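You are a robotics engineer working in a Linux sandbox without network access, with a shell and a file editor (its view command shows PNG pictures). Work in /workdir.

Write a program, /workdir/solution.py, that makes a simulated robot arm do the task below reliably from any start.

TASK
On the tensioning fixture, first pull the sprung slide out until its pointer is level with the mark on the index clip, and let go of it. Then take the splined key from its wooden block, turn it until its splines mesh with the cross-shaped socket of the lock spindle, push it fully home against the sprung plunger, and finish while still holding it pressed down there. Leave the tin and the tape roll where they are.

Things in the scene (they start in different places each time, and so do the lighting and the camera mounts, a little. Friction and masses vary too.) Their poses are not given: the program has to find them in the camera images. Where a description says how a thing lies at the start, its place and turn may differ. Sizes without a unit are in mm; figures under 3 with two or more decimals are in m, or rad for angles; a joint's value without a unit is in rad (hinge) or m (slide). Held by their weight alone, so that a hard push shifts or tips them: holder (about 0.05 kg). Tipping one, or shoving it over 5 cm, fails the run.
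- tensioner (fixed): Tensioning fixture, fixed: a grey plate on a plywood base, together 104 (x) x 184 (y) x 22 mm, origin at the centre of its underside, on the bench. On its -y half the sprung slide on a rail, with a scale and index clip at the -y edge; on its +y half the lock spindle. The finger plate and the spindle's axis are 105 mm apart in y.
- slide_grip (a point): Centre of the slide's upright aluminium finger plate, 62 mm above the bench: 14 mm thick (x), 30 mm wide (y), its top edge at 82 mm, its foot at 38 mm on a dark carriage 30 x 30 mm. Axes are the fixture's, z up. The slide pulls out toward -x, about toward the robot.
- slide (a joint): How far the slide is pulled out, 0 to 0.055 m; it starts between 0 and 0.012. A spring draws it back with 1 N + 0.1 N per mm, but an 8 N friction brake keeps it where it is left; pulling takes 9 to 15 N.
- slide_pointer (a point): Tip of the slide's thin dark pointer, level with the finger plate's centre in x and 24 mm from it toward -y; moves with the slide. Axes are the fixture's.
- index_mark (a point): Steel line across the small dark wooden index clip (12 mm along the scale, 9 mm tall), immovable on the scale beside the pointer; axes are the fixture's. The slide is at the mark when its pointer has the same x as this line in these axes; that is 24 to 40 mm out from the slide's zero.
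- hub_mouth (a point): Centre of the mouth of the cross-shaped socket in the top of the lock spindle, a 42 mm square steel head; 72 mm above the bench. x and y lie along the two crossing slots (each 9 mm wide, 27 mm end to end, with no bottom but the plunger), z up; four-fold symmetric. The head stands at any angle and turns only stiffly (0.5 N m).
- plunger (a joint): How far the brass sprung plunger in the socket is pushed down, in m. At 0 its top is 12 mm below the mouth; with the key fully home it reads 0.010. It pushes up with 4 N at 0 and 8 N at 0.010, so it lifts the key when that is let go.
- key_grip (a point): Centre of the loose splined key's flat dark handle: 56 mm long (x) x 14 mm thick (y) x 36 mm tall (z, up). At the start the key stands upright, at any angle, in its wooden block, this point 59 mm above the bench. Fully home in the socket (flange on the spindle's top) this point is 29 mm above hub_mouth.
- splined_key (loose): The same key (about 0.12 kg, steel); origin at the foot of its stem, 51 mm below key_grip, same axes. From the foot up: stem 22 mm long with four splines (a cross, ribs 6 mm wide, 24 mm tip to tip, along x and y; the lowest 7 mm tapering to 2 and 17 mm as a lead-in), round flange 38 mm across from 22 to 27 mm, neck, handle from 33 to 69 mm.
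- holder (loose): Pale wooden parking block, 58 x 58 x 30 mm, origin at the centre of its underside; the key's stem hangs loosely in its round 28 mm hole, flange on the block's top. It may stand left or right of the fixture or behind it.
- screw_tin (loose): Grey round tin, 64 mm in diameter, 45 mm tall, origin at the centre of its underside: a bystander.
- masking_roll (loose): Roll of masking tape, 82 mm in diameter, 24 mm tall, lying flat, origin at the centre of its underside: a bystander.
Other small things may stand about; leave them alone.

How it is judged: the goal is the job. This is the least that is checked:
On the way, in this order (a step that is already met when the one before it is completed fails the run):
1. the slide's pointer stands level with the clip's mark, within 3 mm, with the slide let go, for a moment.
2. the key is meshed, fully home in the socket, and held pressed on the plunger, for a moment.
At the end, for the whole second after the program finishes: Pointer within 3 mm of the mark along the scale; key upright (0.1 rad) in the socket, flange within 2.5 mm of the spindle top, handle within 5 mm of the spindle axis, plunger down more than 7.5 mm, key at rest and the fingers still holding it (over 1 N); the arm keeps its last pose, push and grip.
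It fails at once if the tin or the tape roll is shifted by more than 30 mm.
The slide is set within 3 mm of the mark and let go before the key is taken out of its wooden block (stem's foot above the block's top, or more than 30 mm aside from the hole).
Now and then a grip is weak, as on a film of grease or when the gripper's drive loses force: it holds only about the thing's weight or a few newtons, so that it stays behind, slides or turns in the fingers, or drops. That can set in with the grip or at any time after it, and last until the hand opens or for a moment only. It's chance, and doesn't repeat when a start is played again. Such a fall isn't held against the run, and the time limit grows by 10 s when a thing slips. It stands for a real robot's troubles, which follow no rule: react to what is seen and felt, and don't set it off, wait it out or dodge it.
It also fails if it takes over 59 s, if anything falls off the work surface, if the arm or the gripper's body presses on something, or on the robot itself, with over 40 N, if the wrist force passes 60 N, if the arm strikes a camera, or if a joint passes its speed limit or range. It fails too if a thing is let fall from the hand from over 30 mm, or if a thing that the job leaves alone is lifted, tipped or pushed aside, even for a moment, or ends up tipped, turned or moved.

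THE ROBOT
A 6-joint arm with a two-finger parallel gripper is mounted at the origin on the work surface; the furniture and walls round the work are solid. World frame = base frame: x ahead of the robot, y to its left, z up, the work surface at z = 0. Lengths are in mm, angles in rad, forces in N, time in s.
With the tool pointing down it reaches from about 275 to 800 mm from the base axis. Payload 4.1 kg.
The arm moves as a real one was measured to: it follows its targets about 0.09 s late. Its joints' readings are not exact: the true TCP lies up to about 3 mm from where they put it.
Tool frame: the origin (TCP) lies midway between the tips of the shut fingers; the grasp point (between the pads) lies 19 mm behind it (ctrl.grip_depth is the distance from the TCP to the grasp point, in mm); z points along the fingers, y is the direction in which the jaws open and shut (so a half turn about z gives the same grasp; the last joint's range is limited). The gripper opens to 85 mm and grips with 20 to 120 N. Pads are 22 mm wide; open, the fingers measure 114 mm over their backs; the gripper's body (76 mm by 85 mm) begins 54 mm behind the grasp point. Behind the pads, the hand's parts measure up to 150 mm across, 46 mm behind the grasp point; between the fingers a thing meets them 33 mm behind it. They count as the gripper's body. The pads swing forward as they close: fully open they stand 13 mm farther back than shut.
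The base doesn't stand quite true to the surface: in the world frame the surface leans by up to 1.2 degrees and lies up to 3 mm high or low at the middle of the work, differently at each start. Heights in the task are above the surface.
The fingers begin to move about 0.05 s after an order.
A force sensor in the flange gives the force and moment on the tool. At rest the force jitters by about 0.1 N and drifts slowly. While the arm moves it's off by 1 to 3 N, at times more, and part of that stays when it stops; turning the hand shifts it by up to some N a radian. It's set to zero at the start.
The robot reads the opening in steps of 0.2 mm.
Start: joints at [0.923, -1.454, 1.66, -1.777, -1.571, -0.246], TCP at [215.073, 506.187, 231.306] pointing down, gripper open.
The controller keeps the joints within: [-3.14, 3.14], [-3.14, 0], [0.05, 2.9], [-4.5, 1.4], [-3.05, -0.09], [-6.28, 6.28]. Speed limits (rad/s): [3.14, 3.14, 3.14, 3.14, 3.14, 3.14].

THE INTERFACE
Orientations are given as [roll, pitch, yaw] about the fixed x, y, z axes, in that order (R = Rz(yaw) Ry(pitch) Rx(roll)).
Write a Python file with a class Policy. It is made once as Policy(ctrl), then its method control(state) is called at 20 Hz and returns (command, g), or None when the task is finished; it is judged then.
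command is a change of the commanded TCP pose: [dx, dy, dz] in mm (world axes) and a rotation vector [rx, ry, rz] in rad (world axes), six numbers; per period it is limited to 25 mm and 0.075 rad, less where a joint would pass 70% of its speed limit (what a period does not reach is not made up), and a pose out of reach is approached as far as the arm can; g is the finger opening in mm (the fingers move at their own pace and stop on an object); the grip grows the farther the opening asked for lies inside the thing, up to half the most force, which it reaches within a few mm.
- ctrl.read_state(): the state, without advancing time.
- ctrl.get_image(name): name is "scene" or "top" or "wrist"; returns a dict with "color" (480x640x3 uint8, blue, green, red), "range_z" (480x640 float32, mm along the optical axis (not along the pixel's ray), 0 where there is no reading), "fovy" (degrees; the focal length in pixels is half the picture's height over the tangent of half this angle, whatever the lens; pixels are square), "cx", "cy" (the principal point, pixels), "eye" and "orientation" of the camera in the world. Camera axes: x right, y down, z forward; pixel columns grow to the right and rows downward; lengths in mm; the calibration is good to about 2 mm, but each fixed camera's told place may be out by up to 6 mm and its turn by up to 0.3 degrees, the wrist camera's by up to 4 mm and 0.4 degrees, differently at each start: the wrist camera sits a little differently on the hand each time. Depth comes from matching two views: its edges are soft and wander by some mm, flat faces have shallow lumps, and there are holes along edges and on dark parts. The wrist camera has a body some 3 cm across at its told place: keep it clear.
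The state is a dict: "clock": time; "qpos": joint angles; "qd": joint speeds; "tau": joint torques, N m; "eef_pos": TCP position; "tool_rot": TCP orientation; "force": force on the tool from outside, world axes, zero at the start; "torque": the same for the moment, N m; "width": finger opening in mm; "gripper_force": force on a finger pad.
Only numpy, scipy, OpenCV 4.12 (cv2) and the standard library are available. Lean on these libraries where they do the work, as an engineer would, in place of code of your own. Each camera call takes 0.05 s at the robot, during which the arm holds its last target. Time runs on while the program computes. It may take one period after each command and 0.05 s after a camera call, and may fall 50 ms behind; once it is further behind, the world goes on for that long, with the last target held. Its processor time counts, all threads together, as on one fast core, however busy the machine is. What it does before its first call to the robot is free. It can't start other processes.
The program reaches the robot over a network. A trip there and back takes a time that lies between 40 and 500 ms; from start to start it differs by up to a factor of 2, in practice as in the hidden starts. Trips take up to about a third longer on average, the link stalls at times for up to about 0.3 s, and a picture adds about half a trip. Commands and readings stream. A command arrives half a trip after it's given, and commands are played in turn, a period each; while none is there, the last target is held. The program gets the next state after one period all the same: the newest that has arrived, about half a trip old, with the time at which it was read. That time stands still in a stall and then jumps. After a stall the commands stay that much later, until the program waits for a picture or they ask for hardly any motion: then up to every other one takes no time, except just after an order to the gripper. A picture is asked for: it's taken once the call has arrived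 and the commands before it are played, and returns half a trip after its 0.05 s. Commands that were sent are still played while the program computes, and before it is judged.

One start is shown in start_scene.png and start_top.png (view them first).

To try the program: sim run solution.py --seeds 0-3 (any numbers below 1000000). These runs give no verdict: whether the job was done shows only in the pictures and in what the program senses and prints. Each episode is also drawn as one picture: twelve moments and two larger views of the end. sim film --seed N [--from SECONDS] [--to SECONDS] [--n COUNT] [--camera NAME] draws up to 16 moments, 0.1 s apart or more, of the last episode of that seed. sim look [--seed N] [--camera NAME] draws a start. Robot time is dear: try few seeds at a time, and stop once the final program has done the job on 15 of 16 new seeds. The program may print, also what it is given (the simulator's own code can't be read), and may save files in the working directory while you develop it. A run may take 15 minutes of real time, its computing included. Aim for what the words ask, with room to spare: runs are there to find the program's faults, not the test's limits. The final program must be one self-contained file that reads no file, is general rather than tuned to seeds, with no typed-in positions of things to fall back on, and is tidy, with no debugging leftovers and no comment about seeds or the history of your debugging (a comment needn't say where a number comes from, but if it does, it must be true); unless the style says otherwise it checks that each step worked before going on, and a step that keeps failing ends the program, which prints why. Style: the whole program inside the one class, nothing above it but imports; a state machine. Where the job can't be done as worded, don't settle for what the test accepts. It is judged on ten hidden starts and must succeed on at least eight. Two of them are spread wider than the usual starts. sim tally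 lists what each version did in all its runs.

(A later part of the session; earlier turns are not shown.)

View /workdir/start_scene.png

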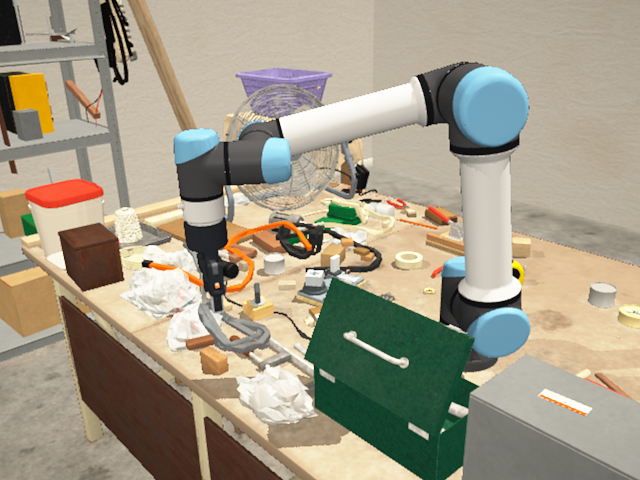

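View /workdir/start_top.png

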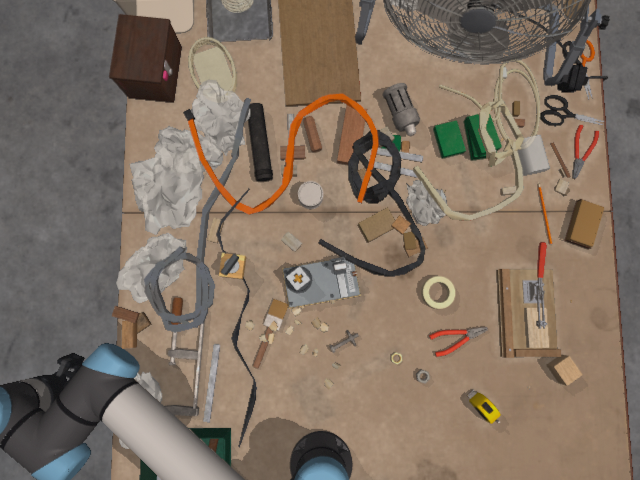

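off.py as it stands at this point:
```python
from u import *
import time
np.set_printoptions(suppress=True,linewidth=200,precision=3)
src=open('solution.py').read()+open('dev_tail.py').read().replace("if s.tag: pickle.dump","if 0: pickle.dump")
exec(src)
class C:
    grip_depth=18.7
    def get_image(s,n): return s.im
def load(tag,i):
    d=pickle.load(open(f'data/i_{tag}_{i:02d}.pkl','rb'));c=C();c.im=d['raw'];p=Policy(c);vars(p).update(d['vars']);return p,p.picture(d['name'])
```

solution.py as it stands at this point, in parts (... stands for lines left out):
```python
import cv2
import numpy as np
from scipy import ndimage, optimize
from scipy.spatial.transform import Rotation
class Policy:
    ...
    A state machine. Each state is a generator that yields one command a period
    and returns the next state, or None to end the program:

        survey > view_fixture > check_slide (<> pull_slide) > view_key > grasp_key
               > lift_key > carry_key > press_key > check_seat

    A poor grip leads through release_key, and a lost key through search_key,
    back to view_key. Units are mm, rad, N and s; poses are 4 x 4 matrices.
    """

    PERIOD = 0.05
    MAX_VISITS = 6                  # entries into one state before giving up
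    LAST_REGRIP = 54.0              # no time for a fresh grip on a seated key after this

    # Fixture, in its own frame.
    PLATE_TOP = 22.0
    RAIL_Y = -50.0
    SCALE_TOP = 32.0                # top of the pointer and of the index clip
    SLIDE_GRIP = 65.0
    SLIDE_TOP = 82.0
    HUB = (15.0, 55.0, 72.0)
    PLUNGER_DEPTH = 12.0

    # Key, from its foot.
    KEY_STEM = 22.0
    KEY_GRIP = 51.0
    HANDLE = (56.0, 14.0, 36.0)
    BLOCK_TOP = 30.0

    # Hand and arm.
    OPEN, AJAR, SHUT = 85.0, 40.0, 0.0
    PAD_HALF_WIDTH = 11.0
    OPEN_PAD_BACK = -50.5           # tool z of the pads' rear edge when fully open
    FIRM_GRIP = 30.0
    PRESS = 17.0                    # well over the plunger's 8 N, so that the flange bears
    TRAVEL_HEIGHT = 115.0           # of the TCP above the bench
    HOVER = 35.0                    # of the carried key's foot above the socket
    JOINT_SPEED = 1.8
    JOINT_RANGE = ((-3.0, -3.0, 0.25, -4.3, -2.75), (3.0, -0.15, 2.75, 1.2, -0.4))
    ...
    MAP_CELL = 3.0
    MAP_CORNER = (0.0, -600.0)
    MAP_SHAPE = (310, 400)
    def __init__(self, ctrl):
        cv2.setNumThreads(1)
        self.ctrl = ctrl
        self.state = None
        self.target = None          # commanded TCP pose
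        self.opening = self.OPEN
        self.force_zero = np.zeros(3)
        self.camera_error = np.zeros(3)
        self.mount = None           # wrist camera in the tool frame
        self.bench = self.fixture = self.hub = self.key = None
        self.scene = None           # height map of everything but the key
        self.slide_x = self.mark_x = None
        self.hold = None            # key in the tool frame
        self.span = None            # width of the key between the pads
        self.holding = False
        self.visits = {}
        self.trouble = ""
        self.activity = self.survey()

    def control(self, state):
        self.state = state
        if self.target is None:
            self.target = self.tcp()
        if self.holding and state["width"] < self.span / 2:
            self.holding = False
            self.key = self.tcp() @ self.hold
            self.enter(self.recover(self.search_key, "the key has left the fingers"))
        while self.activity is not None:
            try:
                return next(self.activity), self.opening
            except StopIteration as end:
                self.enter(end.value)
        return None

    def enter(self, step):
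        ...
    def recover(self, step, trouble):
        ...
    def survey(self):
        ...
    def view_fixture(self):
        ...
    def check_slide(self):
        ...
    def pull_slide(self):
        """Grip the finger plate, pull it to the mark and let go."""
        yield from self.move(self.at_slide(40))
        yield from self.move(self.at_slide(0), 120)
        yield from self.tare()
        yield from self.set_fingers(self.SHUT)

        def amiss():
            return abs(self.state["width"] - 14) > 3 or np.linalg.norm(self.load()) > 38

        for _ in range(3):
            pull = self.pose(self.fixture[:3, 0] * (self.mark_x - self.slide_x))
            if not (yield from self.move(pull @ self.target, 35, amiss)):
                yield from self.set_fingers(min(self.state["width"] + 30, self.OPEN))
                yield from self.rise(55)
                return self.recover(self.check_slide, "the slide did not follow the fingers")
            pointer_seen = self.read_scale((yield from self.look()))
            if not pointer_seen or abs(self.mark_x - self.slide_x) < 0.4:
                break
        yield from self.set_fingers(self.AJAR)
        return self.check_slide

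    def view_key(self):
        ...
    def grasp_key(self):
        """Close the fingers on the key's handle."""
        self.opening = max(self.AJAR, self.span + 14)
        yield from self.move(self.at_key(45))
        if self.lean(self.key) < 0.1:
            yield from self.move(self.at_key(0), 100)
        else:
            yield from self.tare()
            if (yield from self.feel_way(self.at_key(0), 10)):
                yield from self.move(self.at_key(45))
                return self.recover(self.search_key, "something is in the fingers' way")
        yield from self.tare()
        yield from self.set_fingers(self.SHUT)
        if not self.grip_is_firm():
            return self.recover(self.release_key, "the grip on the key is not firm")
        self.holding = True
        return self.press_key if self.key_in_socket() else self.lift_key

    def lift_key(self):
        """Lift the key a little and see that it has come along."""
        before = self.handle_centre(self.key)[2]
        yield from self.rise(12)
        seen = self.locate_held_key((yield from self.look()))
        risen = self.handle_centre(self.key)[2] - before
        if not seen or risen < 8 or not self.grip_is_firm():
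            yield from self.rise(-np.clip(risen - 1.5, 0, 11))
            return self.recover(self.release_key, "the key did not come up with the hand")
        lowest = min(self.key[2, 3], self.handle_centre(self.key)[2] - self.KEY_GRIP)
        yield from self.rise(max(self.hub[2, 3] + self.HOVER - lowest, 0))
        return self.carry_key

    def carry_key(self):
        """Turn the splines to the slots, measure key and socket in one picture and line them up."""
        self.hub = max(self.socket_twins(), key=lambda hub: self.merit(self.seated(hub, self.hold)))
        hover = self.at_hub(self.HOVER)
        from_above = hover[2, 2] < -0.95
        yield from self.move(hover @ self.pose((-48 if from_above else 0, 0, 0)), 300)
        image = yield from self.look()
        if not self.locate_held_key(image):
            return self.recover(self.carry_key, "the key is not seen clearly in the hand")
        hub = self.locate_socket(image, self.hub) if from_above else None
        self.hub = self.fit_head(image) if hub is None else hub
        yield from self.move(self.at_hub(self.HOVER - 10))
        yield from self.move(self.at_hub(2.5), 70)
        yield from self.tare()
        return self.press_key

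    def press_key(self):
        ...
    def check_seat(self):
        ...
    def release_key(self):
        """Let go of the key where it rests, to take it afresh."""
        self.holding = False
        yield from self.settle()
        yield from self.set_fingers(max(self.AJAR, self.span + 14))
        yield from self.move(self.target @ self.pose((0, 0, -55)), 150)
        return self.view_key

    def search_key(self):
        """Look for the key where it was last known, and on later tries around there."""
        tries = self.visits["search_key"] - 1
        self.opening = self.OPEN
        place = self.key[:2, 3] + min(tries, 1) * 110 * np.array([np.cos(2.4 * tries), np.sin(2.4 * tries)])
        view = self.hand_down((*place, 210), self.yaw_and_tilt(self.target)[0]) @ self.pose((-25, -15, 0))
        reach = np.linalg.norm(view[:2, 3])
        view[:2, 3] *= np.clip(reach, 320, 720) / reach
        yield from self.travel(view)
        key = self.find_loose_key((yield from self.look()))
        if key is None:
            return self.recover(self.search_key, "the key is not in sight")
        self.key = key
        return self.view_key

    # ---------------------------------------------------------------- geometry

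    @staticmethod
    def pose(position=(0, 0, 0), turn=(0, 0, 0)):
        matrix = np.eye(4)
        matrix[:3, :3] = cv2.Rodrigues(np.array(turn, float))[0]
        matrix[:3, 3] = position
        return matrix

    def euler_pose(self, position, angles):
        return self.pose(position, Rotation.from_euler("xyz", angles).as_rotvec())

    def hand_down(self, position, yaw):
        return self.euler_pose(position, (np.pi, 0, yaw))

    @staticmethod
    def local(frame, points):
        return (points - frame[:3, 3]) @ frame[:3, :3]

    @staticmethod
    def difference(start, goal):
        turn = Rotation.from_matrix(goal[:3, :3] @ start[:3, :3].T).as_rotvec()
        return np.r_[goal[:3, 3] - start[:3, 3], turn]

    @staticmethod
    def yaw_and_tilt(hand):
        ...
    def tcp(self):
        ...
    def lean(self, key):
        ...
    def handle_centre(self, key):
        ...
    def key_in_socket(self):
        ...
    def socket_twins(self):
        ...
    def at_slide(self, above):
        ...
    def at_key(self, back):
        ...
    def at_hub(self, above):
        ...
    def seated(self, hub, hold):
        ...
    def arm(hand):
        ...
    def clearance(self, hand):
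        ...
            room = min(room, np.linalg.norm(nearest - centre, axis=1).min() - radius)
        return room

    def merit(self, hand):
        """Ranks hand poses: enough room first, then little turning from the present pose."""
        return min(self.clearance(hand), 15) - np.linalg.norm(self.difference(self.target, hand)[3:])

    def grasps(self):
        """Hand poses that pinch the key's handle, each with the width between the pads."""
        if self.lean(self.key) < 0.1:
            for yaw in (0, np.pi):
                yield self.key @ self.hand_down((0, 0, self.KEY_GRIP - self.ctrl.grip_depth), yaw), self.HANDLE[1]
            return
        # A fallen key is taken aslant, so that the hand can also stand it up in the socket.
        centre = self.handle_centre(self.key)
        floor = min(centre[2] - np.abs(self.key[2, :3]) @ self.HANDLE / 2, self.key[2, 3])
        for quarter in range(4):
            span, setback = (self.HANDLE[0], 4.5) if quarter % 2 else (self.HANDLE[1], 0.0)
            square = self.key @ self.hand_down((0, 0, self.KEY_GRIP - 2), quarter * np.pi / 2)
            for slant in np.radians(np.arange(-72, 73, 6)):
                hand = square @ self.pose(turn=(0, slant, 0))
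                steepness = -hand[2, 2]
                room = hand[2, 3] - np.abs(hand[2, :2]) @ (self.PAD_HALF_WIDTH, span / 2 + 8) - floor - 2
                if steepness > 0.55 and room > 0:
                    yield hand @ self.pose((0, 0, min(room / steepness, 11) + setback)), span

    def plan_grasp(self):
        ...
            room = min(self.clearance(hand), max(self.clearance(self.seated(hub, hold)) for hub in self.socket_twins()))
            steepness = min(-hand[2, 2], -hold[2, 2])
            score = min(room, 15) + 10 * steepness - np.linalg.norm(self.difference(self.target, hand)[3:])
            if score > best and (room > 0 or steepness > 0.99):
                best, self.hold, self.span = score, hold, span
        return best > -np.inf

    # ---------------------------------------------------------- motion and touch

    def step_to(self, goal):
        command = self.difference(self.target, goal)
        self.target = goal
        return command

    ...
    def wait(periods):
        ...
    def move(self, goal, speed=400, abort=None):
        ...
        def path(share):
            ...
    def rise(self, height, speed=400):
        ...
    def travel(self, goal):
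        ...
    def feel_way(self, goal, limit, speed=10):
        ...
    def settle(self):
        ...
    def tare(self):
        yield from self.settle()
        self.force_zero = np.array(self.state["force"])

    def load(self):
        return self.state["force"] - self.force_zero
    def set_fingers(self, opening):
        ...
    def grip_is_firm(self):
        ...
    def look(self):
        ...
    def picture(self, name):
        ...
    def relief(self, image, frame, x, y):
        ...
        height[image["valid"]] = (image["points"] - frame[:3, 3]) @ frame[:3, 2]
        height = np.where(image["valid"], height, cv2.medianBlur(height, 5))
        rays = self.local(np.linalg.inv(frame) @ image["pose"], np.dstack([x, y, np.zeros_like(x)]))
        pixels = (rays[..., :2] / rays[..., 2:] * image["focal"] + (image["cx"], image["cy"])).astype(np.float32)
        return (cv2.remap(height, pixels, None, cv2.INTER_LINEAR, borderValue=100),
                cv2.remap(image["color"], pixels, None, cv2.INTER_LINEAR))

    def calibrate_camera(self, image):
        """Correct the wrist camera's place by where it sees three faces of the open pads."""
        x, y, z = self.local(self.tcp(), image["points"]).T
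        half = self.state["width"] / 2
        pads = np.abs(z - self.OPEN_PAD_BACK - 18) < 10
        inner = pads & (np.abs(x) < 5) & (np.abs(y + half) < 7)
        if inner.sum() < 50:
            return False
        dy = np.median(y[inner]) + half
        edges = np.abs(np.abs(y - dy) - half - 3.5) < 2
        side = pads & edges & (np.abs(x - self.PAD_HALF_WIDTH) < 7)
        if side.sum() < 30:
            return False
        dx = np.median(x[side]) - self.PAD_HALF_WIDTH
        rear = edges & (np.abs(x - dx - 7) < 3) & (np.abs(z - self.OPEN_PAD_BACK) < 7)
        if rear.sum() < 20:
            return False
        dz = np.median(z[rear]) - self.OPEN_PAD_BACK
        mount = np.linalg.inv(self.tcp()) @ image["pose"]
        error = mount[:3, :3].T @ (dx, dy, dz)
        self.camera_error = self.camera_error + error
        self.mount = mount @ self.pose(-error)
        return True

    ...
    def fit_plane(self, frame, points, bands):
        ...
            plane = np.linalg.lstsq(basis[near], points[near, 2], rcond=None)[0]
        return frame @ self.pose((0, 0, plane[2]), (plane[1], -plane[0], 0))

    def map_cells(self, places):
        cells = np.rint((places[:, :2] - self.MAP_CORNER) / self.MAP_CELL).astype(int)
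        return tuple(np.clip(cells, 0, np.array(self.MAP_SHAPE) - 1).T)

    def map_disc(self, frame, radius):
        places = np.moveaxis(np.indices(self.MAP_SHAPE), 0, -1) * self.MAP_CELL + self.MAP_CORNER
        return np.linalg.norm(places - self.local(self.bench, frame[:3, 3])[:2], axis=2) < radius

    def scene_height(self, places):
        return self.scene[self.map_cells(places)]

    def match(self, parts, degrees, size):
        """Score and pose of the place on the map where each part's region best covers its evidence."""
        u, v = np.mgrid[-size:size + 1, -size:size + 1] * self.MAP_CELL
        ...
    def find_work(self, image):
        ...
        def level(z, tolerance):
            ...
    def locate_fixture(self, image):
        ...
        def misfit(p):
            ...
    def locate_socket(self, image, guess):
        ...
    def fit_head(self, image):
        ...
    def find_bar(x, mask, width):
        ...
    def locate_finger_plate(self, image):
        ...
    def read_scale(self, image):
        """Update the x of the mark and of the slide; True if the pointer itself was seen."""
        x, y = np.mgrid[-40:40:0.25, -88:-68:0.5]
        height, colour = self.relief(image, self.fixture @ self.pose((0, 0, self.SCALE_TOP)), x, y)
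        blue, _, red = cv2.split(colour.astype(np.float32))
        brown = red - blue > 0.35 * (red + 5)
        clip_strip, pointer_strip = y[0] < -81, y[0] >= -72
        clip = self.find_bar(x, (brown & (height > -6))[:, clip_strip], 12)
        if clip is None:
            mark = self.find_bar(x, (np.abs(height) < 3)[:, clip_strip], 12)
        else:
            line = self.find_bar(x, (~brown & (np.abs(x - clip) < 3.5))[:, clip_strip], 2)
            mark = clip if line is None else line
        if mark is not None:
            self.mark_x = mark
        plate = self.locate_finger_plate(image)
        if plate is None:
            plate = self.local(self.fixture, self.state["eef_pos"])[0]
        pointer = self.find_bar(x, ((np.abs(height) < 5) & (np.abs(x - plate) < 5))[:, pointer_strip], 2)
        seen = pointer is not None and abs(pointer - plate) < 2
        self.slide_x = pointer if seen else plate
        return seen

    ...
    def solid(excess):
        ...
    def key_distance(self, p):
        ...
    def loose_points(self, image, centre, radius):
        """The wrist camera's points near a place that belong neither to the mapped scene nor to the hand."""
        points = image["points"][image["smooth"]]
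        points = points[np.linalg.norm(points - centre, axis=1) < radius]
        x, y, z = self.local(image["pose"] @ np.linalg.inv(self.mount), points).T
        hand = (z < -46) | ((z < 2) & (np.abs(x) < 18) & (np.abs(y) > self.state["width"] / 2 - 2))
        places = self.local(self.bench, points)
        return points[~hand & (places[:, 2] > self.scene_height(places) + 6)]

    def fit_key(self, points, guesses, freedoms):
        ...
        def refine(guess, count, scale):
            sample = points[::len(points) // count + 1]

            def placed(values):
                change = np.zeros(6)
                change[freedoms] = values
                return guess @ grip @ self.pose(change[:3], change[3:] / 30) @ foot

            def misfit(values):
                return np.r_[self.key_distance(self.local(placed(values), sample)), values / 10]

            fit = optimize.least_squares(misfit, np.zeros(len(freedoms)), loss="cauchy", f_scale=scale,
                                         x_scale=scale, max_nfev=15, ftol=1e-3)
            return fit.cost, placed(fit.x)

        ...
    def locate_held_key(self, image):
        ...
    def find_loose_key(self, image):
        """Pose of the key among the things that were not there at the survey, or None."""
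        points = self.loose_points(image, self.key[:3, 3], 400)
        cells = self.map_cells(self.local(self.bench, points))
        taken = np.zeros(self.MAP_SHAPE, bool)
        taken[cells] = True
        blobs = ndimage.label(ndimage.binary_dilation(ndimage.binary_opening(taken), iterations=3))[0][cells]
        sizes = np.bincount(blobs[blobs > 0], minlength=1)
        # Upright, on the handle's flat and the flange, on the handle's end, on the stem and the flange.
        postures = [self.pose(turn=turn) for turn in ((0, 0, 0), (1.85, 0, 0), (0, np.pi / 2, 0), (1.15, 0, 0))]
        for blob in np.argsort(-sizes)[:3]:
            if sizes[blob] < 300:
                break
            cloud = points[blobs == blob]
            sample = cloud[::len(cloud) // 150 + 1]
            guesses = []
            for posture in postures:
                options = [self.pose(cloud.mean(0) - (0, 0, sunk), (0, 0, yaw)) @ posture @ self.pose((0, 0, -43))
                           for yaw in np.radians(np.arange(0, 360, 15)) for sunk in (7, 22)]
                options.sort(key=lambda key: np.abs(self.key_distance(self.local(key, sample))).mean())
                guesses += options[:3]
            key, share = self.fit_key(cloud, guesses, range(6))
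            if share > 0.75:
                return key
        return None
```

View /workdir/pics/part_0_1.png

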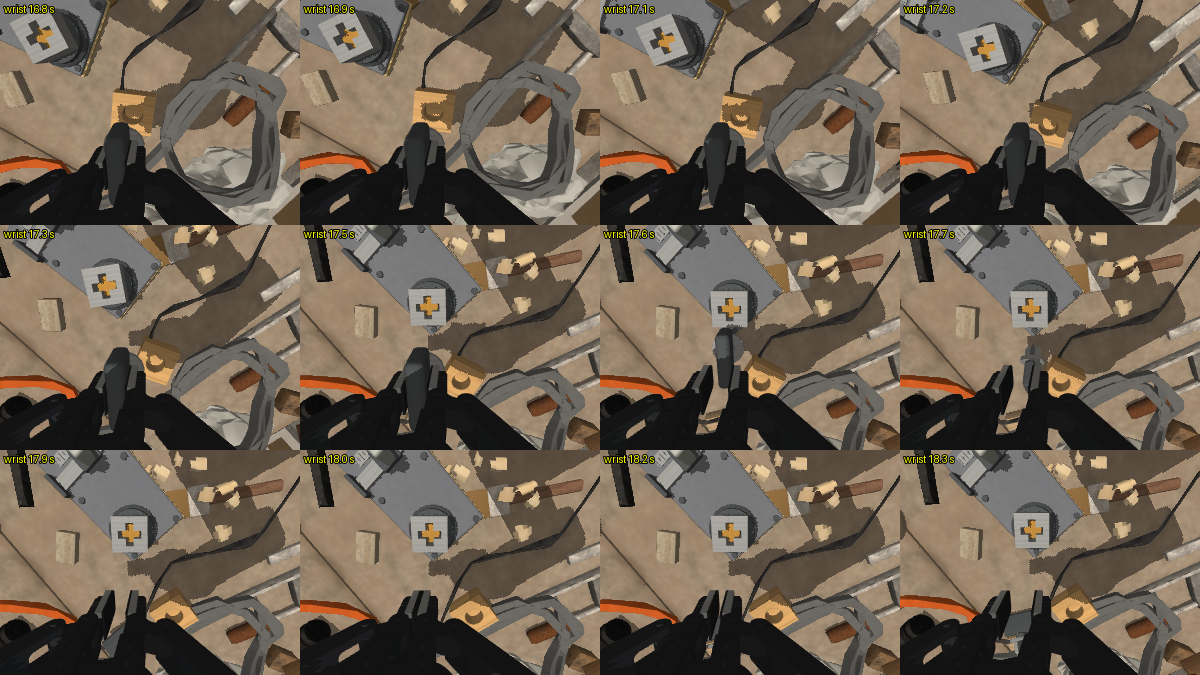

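```bash
cd /workdir; python3 - <<'E'
s=open('solution.py').read()
def rep(a,b):
    global s
    assert s.count(a)==1,(s.count(a),a)
    s=s.replace(a,b)
def between(a,b,new):
    global s
    i=s.index(a);j=s.index(b,i);s=s[:i]+new+s[j:]
rep('''    back to view_key. Units are mm, rad, N and s; poses are 4 x 4 matrices.
''','''    back to view_key. A fallen key that lies awkwardly is first moved by lay_key_clear.
    Units are mm, rad, N and s; poses are 4 x 4 matrices.
''')
rep('''    BLOCK_TOP = 30.0
''','''    BLOCK_TOP = 30.0
    ON_FLAT, ON_END, ON_STEM = (1.85, 0, 0), (0, np.pi / 2, 0), (1.15, 0, 0)    # how a fallen key rests
''')
rep('''        self.holding = False
        self.visits''','''        self.insertable = True      # whether that grasp lets the hand seat the key
        self.holding = False
        self.visits''')
between('        self.opening = max(self.AJAR, self.span + 14)\n        yield from self.move(self.at_key(45))','        yield from self.tare()\n        yield from self.set_fingers(self.SHUT)\n        if not self.grip','''        self.opening = max(self.AJAR, self.span + 14)
        if self.lean(self.key) < 0.1:
            yield from self.move(self.at_key(45))
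            yield from self.move(self.at_key(0), 100)
        else:
            yield from self.move(self.at_key(75))
            yield from self.move(self.at_key(self.free_approach()), 100)
            yield from self.tare()
            if (yield from self.feel_way(self.at_key(0), 8)):
                yield from self.move(self.at_key(75))
                return self.recover(self.search_key, "something is in the fingers' way")
''')
rep('''        return self.carry_key

    def carry_key''','''        return self.carry_key if self.insertable else self.lay_key_clear

    def carry_key''')
rep('''        yield from self.move(self.at_hub(self.HOVER - 10))
        yield from self.move(self.at_hub(2.5), 70)
        yield from self.tare()
''','''        self.force_zero = np.array(self.state["force"])
        yield from self.move(self.at_hub(self.HOVER - 10))
        yield from self.move(self.at_hub(7), 70)
''')
rep('''    def search_key(self):''','''    def lay_key_clear(self):
        """Lay the key on open bench, turned so that it can be grasped for seating."""
        posture, height = (self.ON_FLAT, 12) if self.span == self.HANDLE[0] else (self.ON_END, 28)
        sides = [self.pose(turn=posture) @ self.pose((0, 0, -self.KEY_GRIP), (0, 0, roll)) for roll in (0, np.pi)]
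        lying = min(sides, key=lambda key: (key @ np.linalg.inv(self.hold))[2, 2])
        spot = self.open_spot()
        places = [self.bench @ self.pose((*spot, height), (0, 0, yaw)) @ lying for yaw in np.arange(6) * np.pi / 3]
        self.key = max(places, key=lambda key: self.best_grasp(key)[0] + self.merit(key @ np.linalg.inv(self.hold)))
        yield from self.move(self.pose((0, 0, self.TRAVEL_HEIGHT)) @ self.at_key(0), 300)
        yield from self.move(self.pose((0, 0, 10)) @ self.at_key(0), 200)
        yield from self.tare()
        yield from self.feel_way(self.pose((0, 0, -6)) @ self.at_key(0), 5)
        return self.release_key

    def search_key(self):''')
between('    def grasps(self):','    # ---------------------------------------------------------- motion','''    def grasps(self, key):
        """Hand poses that pinch the key's handle, each with the width between the pads."""
        if self.lean(key) < 0.1:
            for yaw in (0, np.pi):
                yield key @ self.hand_down((0, 0, self.KEY_GRIP - self.ctrl.grip_depth), yaw), self.HANDLE[1]
            return
        # A fallen key is taken aslant, so that the hand can also stand it up in the socket.
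        floor = min(self.handle_centre(key)[2] - np.abs(key[2, :3]) @ self.HANDLE / 2, key[2, 3])
        for quarter in range(4):
            span, setback, most = (self.HANDLE[0], 4.5, 126) if quarter % 2 else (self.HANDLE[1], 0.0, 90)
            square = key @ self.hand_down((0, 0, self.KEY_GRIP - 2), quarter * np.pi / 2)
            for slant in np.radians(np.arange(-most, most + 1, 9)):
                hand = square @ self.pose(turn=(0, slant, 0))
                steepness = -hand[2, 2]
                room = hand[2, 3] - np.abs(hand[2, :2]) @ (self.PAD_HALF_WIDTH, span / 2 + 8) - floor - 2.5
                if steepness > 0.55 and room > -1:
                    yield hand @ self.pose((0, 0, min(room / steepness, 11) + setback)), span

    def best_grasp(self, key):
        """Score, hold, span and insertability of the grasp with most room at the key and at the socket."""
        best = (-1000.0, None, None, False)
        for hand, span in self.grasps(key):
            hold = np.linalg.inv(hand) @ key
            upright = self.lean(key) < 0.1
            room = self.clearance(hand)
            if room < 0 and not upright:
                continue
            seat_room = -1.0
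            if hold[2, 2] < -0.1:
                seat_room = max(self.clearance(self.seated(hub, hold)) for hub in self.socket_twins())
            insertable = upright or seat_room > 5
            if insertable:
                score = 100 + min(room, seat_room, 15) + 20 * min(-hand[2, 2], -hold[2, 2])
            else:
                score = min(room, 15) - 20 * hand[2, 2]
            score -= np.linalg.norm(self.difference(self.target, hand)[3:])
            if score > best[0]:
                best = (score, hold, span, insertable)
        return best

    def plan_grasp(self):
        _, hold, span, insertable = self.best_grasp(self.key)
        if hold is not None:
            self.hold, self.span, self.insertable = hold, span, insertable
        return hold is not None

    def free_approach(self):
        """How far back from the grasp the open fingertips are still well clear of the mapped scene."""
        tips = np.array([(x, side * (self.opening / 2 + y), 0) for x in (-11, 0, 11) for y in (0, 8) for side in (-1, 1)])
        for back in range(70, 9, -5):
            places = self.local(np.linalg.inv(self.at_key(back)) @ self.bench, tips)
            if (places[:, 2] < self.scene_height(places)).any():
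                return back + 5
        return 10

    def open_spot(self):
        """A place on the map, within easy reach and near the socket, with bare bench round it."""
        places = self.map_places()
        bare = ndimage.distance_transform_edt(self.scene < 10) * self.MAP_CELL
        score = np.minimum(bare, 65) - 0.03 * np.linalg.norm(places - self.hub[:2, 3], axis=2)
        score[np.abs(np.linalg.norm(places, axis=2) - 510) > 140] = -np.inf
        return places[np.unravel_index(score.argmax(), score.shape)]

''')
between('    def map_disc','    def scene_height','''    def map_places(self):
        return np.moveaxis(np.indices(self.MAP_SHAPE), 0, -1) * self.MAP_CELL + self.MAP_CORNER

    def map_disc(self, frame, radius):
        return np.linalg.norm(self.map_places() - self.local(self.bench, frame[:3, 3])[:2], axis=2) < radius

''')
rep('''        """The wrist camera's points near a place that belong neither to the mapped scene nor to the hand."""
        points = image["points"][image["smooth"]]
''','''        """Grey points near a place that belong neither to the mapped scene nor to the hand."""
        points = image["points"][image["smooth"] & ~self.brown(image["color"], 0.27)[image["valid"]]]
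''')
rep('''        blue, _, red = cv2.split(colour.astype(np.float32))
        brown = red - blue > 0.35 * (red + 5)
''','''        brown = self.brown(colour, 0.35)
''')
rep('''    def calibrate_camera''','''    @staticmethod
    def brown(colour, share):
        blue, _, red = cv2.split(colour.astype(np.float32))
        return red - blue > share * (red + 5)

    def calibrate_camera''')
rep('''        # Upright, on the handle's flat and the flange, on the handle's end, on the stem and the flange.
        postures = [self.pose(turn=turn) for turn in ((0, 0, 0), (1.85, 0, 0), (0, np.pi / 2, 0), (1.15, 0, 0))]
''','''        postures = [self.pose(turn=turn) for turn in ((0, 0, 0), self.ON_FLAT, self.ON_END, self.ON_STEM)]
''')
open('solution.py','w').write(s)
E
python3 -c "
from off import *
for tag,i in((397675,10),(419759,11)):
  p,im=load(tag,i);p.key=p.find_loose_key(im);t=time.process_time();print(p.plan_grasp(),p.insertable,p.at_key(0),time.process_time()-t);p.opening=70;print(p.free_approach(),p.open_spot())
  g=p.lay_key_clear();next(g);print(p.key,p.best_grasp(p.key)[0],p.at_key(0),time.process_time()-t)
"
cat solution.py dev_tail.py drop_tail.py > drop.py
```

```text
  18.5 fit_key 2721 12 0.965 [602.519 -11.201  28.919  -0.827   0.492  -0.273]
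True False [[ -0.811   0.508  -0.291 558.91 ]
 [  0.473   0.861   0.186  14.898]
 [  0.345   0.013  -0.939   5.538]
 [  0.      0.      0.      1.   ]] 0.012355369000000005
40 [ 327. -177.]
[[   0.5     -0.243   -0.831  368.274]
 [  -0.866   -0.145   -0.479 -155.821]
 [  -0.004    0.959   -0.283   27.508]
 [   0.       0.       0.       1.   ]] 123.6230434781933 [[  -0.815   -0.5     -0.292  324.424]
 [  -0.472    0.866   -0.164 -181.028]
 [   0.335    0.004   -0.942    3.604]
 [   0.       0.       0.       1.   ]] 0.16101551699999983
  20.4 fit_key 3839 12 0.628 [573.396 270.037  54.494  -0.268  -0.767  -0.583]
Traceback (most recent call last):
  File "<string>", line 4, in <module>
    p,im=load(tag,i);p.key=p.find_loose_key(im);t=time.process_time();print(p.plan_grasp(),p.insertable,p.at_key(0),time.process_time()-t);p.opening=70;print(p.free_approach(),p.open_spot())
                                                                            ~~~~~~~~~~~~^^
  File "<string>", line 454, in plan_grasp
  File "<string>", line 434, in best_grasp
  File "<string>", line 415, in grasps
  File "<string>", line 346, in lean
TypeError: 'NoneType' object is not subscriptable
```

```bash
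cd /workdir; python3 -c "
from off import *
p,im=load(419759,11)
pts=p.loose_points(im,p.handle_centre(p.key),60)
k,sh=p.fit_key(pts,[p.key],range(6))
for i in range(3): k,sh=p.fit_key(pts,[k],range(6))
print(k)
pts=p.loose_points(im,p.handle_centre(p.key),400)
q=p.local(im['pose'],pts);uv=(q[:,:2]/q[:,2:]*im['focal']+(im['cx'],im['cy'])).round().astype(int)
c=im['color'].copy();d=abs(p.key_distance(p.local(k,pts)))<2;c[uv[d,1],uv[d,0]]=(0,255,0);c[uv[~d,1],uv[~d,0]]=(0,0,255)
cv2.imwrite('m.png',cv2.resize(np.hstack([im['color'],c]),None,fx=1.5,fy=1.5))
"
```

View /workdir/m.png

```text
  20.4 fit_key 3839 1 0.96 [ 0.938  0.531 -0.377 -0.001 -0.004  0.012]
  20.4 fit_key 3839 1 0.96 [ 0. -0. -0.  0.  0. -0.]
  20.4 fit_key 3839 1 0.96 [-0.  0.  0. -0. -0.  0.]
  20.4 fit_key 3839 1 0.96 [ 0. -0.  0.  0.  0. -0.]
[[  0.957  -0.178  -0.228 572.15 ]
 [ -0.289  -0.638  -0.714 268.126]
 [ -0.018   0.749  -0.663  51.119]
 [  0.      0.      0.      1.   ]]
```

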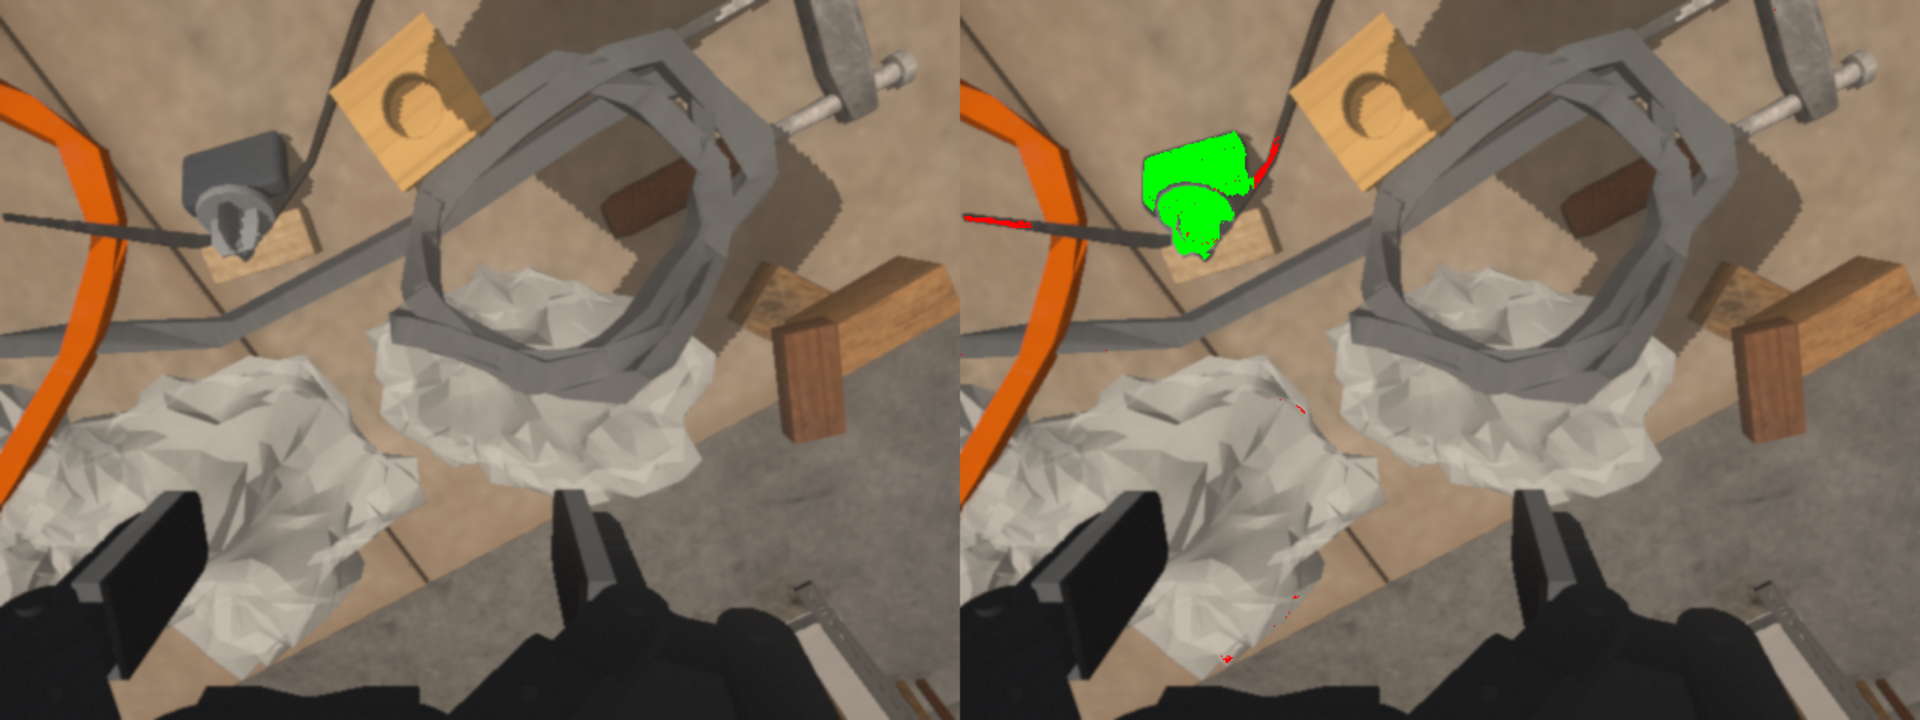

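```bash
cd /workdir; python3 - <<'E'
s=open('solution.py').read()
def rep(a,b):
    global s
    assert s.count(a)==1,(s.count(a),a)
    s=s.replace(a,b)
rep('''    ON_FLAT, ON_END, ON_STEM = (1.85, 0, 0), (0, np.pi / 2, 0), (1.15, 0, 0)    # how a fallen key rests
''','''
    # Ways in which the key can come to rest, as rotation vectors from upright.
    POSTURES = {"upright": (0, 0, 0), "flat": (1.85, 0, 0), "on end": (0, np.pi / 2, 0),
                "on stem": (1.15, 0, 0), "propped": (2.3, 0, 0)}
''')
rep('''(self.ON_FLAT, 12) if self.span == self.HANDLE[0] else (self.ON_END, 28)
        sides = [self.pose(turn=posture) @ self.pose((0, 0, -self.KEY_GRIP), (0, 0, roll)) for roll in (0, np.pi)]''','''("flat", 12) if self.span == self.HANDLE[0] else ("on end", 28)
        resting = self.pose(turn=self.POSTURES[posture])
        sides = [resting @ self.pose((0, 0, -self.KEY_GRIP), (0, 0, roll)) for roll in (0, np.pi)]''')
rep("((0, 0, 0), self.ON_FLAT, self.ON_END, self.ON_STEM)]","self.POSTURES.values()]")
rep("for sunk in (7, 22)]","for sunk in (6, 13, 22)]")
rep("options[:3]","options[:4]")
rep("max_nfev=15","max_nfev=25")
open('solution.py','w').write(s)
E
python3 -c "
from off import *
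for tag,i in((397675,10),(419759,10),(419759,11),(419759,12)):
  p,im=load(tag,i);t=time.process_time();p.key=p.find_loose_key(im);print(p.plan_grasp(),p.insertable,p.at_key(0)[2],time.process_time()-t);p.opening=70;print(p.free_approach(),p.open_spot())
"
cat solution.py dev_tail.py drop_tail.py > drop.py; sim run drop.py --seeds 0,6,7 | grep -v -e scale -e match -e _slide
```

```text
  18.5 fit_key 2721 20 0.965 [602.519 -11.201  28.919  -0.827   0.492  -0.273]
True False [ 0.345  0.013 -0.939  5.538] 0.761778032
40 [ 327. -177.]
  18.9 fit_key 3022 20 0.957 [571.212 267.594  51.496  -0.239  -0.71   -0.662]
True False [-0.096  0.022 -0.995  3.619] 0.7609914699999998
20 [ 369. -108.]
  20.4 fit_key 3839 20 0.96 [572.15  268.126  51.119  -0.228  -0.714  -0.663]
True False [-0.096  0.018 -0.995  3.228] 0.744185694
20 [ 369. -108.]
  22.1 fit_key 10049 20 0.965 [572.096 268.39   50.853  -0.228  -0.714  -0.662]
True False [-0.095  0.018 -0.995  2.996] 0.7799830079999994
20 [ 369. -108.]
seed 0: ran (55.13 s, 1.18 s of it while the program computed)
  peaks (forces smoothed over 0.04 s; joint_speed as a share of its limit): {'wrist_N': 37.89, 'joint_speed': 0.44}
  printed:
    tag 397675
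    0.0 -> view_fixture
      5.0 socket [-0.716 -1.086 -0.03  -0.003 -0.005  0.69 ]
    Slide set and let go, 0.2 mm off the mark.
    10.8 -> view_key
      12.4 fit_key 3120 1 0.998 [-1.075  1.903  0.465 -0.     0.    -0.028]
    12.4 -> grasp_key
    14.4 -> lift_key
      14.9 fit_key 6176 1 1.0 [ 0.207 -0.089  0.192  0.     0.003  0.   ]
    15.7 -> carry_key
    16.4 s: the key has left the fingers; going to search_key.
    16.4 -> search_key
      17.3 fit_key 2260 20 0.971 [ 5.9735e+02 -1.0379e+01  2.8755e+01 -8.6900e-01  4.1600e-01 -2.6800e-01]
    17.3 -> view_key
      19.4 fit_key 5652 1 0.963 [-2.282 -1.005 -0.432  0.011  0.    -0.053]
    19.4 -> grasp_key
    26.4 -> lift_key
      27.1 fit_key 14223 1 0.958 [ 0.144  0.494  0.589 -0.     0.    -0.   ]
    28.1 -> lay_key_clear
    32.9 -> release_key
    34.2 -> view_key
      39.1 fit_key 8763 1 0.991 [-0.027  0.989 -0.461 -0.     0.011  0.027]
    39.1 -> grasp_key
    43.5 -> lift_key
      44.1 fit_key 17218 1 0.976 [-0.475  0.113  0.682 -0.    -0.004  0.   ]
    45.0 -> carry_key
      47.9 fit_key 17237 1 0.978 [ 0.258  0.199 -0.036  0.     0.002 -0.   ]
      47.9 head [-0.893  1.228  0.059] foot [ 1.666  0.388 34.634] lean 0.002 load [ -0.896  -0.366 -10.142]
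    48.7 -> press_key
    53.3 -> check_seat
      53.4 fit_key 14374 1 0.972 [-0.078  0.545 -0.07   0.     0.001 -0.   ]
      53.4 head [-0.477  1.051 -0.355] foot [  1.697  -0.07  -21.665] lean 0.001 load [ 1.025  2.551 18.375]
    Done: key home (flange gap 0.3 mm), held down with 18 N.
    53.8 -> end
seed 6: ran (52.73 s, 1.1 s of it while the program computed)
  peaks (forces smoothed over 0.04 s; joint_speed as a share of its limit): {'wrist_N': 29.0, 'joint_speed': 0.44}
  printed:
    tag 401389
    0.0 -> view_fixture
      4.8 socket [-0.59  -1.296  0.099 -0.008  0.    -0.593]
    Slide set and let go, 0.5 mm off the mark.
    10.5 -> view_key
      13.0 fit_key 3810 1 0.997 [ 2.527e+00  8.240e-01  8.110e-01  1.000e-03 -0.000e+00  4.100e-02]
    13.0 -> grasp_key
    15.0 -> lift_key
      15.7 fit_key 6226 1 0.988 [ 0.081  0.051  0.294 -0.    -0.005 -0.   ]
    16.4 -> carry_key
    17.9 s: the key has left the fingers; going to search_key.
    17.9 -> search_key
      18.9 fit_key 2697 20 0.971 [ 3.72344e+02  3.31270e+01  3.07010e+01  1.57000e-01 -9.48000e-01
     -2.76000e-01]
    18.9 -> view_key
      20.8 fit_key 6815 1 0.972 [ 0.605  0.402  0.021  0.002 -0.001 -0.018]
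    20.8 -> grasp_key
    26.3 -> lift_key
      26.9 fit_key 19033 1 0.973 [ 0.046  0.226  0.519 -0.     0.003 -0.   ]
    27.8 -> lay_key_clear
    34.2 -> release_key
    35.5 -> view_key
      36.8 fit_key 8111 1 0.976 [ 1.391 -0.481 -0.697  0.013  0.003  0.021]
    36.8 -> grasp_key
    41.1 -> lift_key
      41.6 fit_key 13556 1 0.987 [ 0.373 -0.776  0.906  0.    -0.     0.   ]
    42.6 -> carry_key
      45.3 fit_key 13422 1 0.987 [-0.204  0.446 -0.267  0.    -0.005  0.   ]
      45.3 head [-0.064  0.048  0.175] foot [-0.471  0.35  34.682] lean 0.005 load [2.566 0.915 4.848]
    46.1 -> press_key
    50.9 -> check_seat
      51.0 fit_key 13105 1 0.977 [ 0.165  0.188  0.072 -0.     0.002 -0.   ]
      51.0 head [ 0.896 -0.67  -0.221] foot [  0.2    -0.312 -21.799] lean 0.003 load [ 0.846  0.631 15.956]
    Done: key home (flange gap 0.2 mm), held down with 16 N.
    51.4 -> end
seed 7: ran (29.77 s, 2.89 s of it while the program computed)
  peaks (forces smoothed over 0.04 s; joint_speed as a share of its limit): {'wrist_N': 17.13, 'joint_speed': 0.54}
  printed:
    tag 385435
    0.0 -> view_fixture
      5.0 socket [-3.160e-01 -1.296e+00 -1.770e-01  0.000e+00  1.000e-03 -4.900e-02]
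    Slide set and let go, 0.2 mm off the mark.
    11.1 -> view_key
      13.8 fit_key 3205 1 0.997 [ 2.855e+00 -3.225e+00 -6.440e-01 -0.000e+00 -1.000e-03  2.900e-02]
    13.8 -> grasp_key
    15.8 -> lift_key
      16.3 fit_key 5926 1 1.0 [ 0.409 -0.143  0.332  0.     0.003  0.   ]
    17.1 -> carry_key
      18.2 fit_key 1321 1 0.745 [-24.626  -8.007 -17.851  -0.     -0.63   -0.   ]
      18.2 fit_key 1321 15 0.897 [ 7.923e+00  4.891e+00 -2.548e+00 -7.000e-03  0.000e+00 -1.000e+00]
      18.2 socket [ 0.466  0.476 -0.303 -0.    -0.     0.004]
    18.6 s: the key has left the fingers; going to search_key.
    18.6 -> search_key
      19.4 fit_key 651 20 0.791 [ 6.69894e+02  7.78930e+01  6.32070e+01 -7.80000e-02  1.36000e-01
     -9.88000e-01]
    19.4 -> view_key
    19.4 s: the key lies where the hand cannot grasp it; going to search_key.
    19.4 -> search_key
      20.8 fit_key 661 20 0.825 [ 6.5390e+02  6.5627e+01  5.4727e+01  3.0500e-01  5.1100e-01 -8.0400e-01]
    20.8 -> view_key
    20.8 s: the key lies where the hand cannot grasp it; going to search_key.
    20.8 -> search_key
      22.5 fit_key 1478 20 0.641 [6.31588e+02 7.73760e+01 2.29940e+01 9.78000e-01 1.30000e-01 1.62000e-01]
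      22.5 fit_key 308 20 0.981 [ 6.82067e+02  2.13783e+02  4.46010e+01 -4.99000e-01 -5.85000e-01
     -6.39000e-01]
    22.5 -> view_key
    22.5 s: the key lies where the hand cannot grasp it; going to search_key.
    22.5 -> search_key
      24.6 fit_key 333 20 0.877 [ 6.11898e+02  1.00422e+02  3.28860e+01  8.96000e-01 -4.20000e-02
     -4.42000e-01]
    24.6 -> view_key
    24.6 s: the key lies where the hand cannot grasp it; going to search_key.
    24.6 -> search_key
      26.3 fit_key 670 20 0.779 [ 6.69926e+02  7.53620e+01  6.28820e+01 -6.20000e-02  1.90000e-01
     -9.80000e-01]
    26.3 -> view_key
    26.3 s: the key lies where the hand cannot grasp it; going to search_key.
    26.3 -> search_key
      28.0 fit_key 1297 20 0.742 [ 6.54595e+02  6.27150e+01  5.45140e+01  3.13000e-01  4.96000e-01
     -8.10000e-01]
    28.0 s: the key is not in sight; going to search_key.
    28.0 -> search_key
    Stopped after 6 tries of search_key: the key is not in sight.
seed 0 drawn, picture: /workdir/pics/film_20_0.png
seed 6 drawn, picture: /workdir/pics/film_20_6.png
seed 7 drawn, picture: /workdir/pics/film_20_7.png
3 run
```

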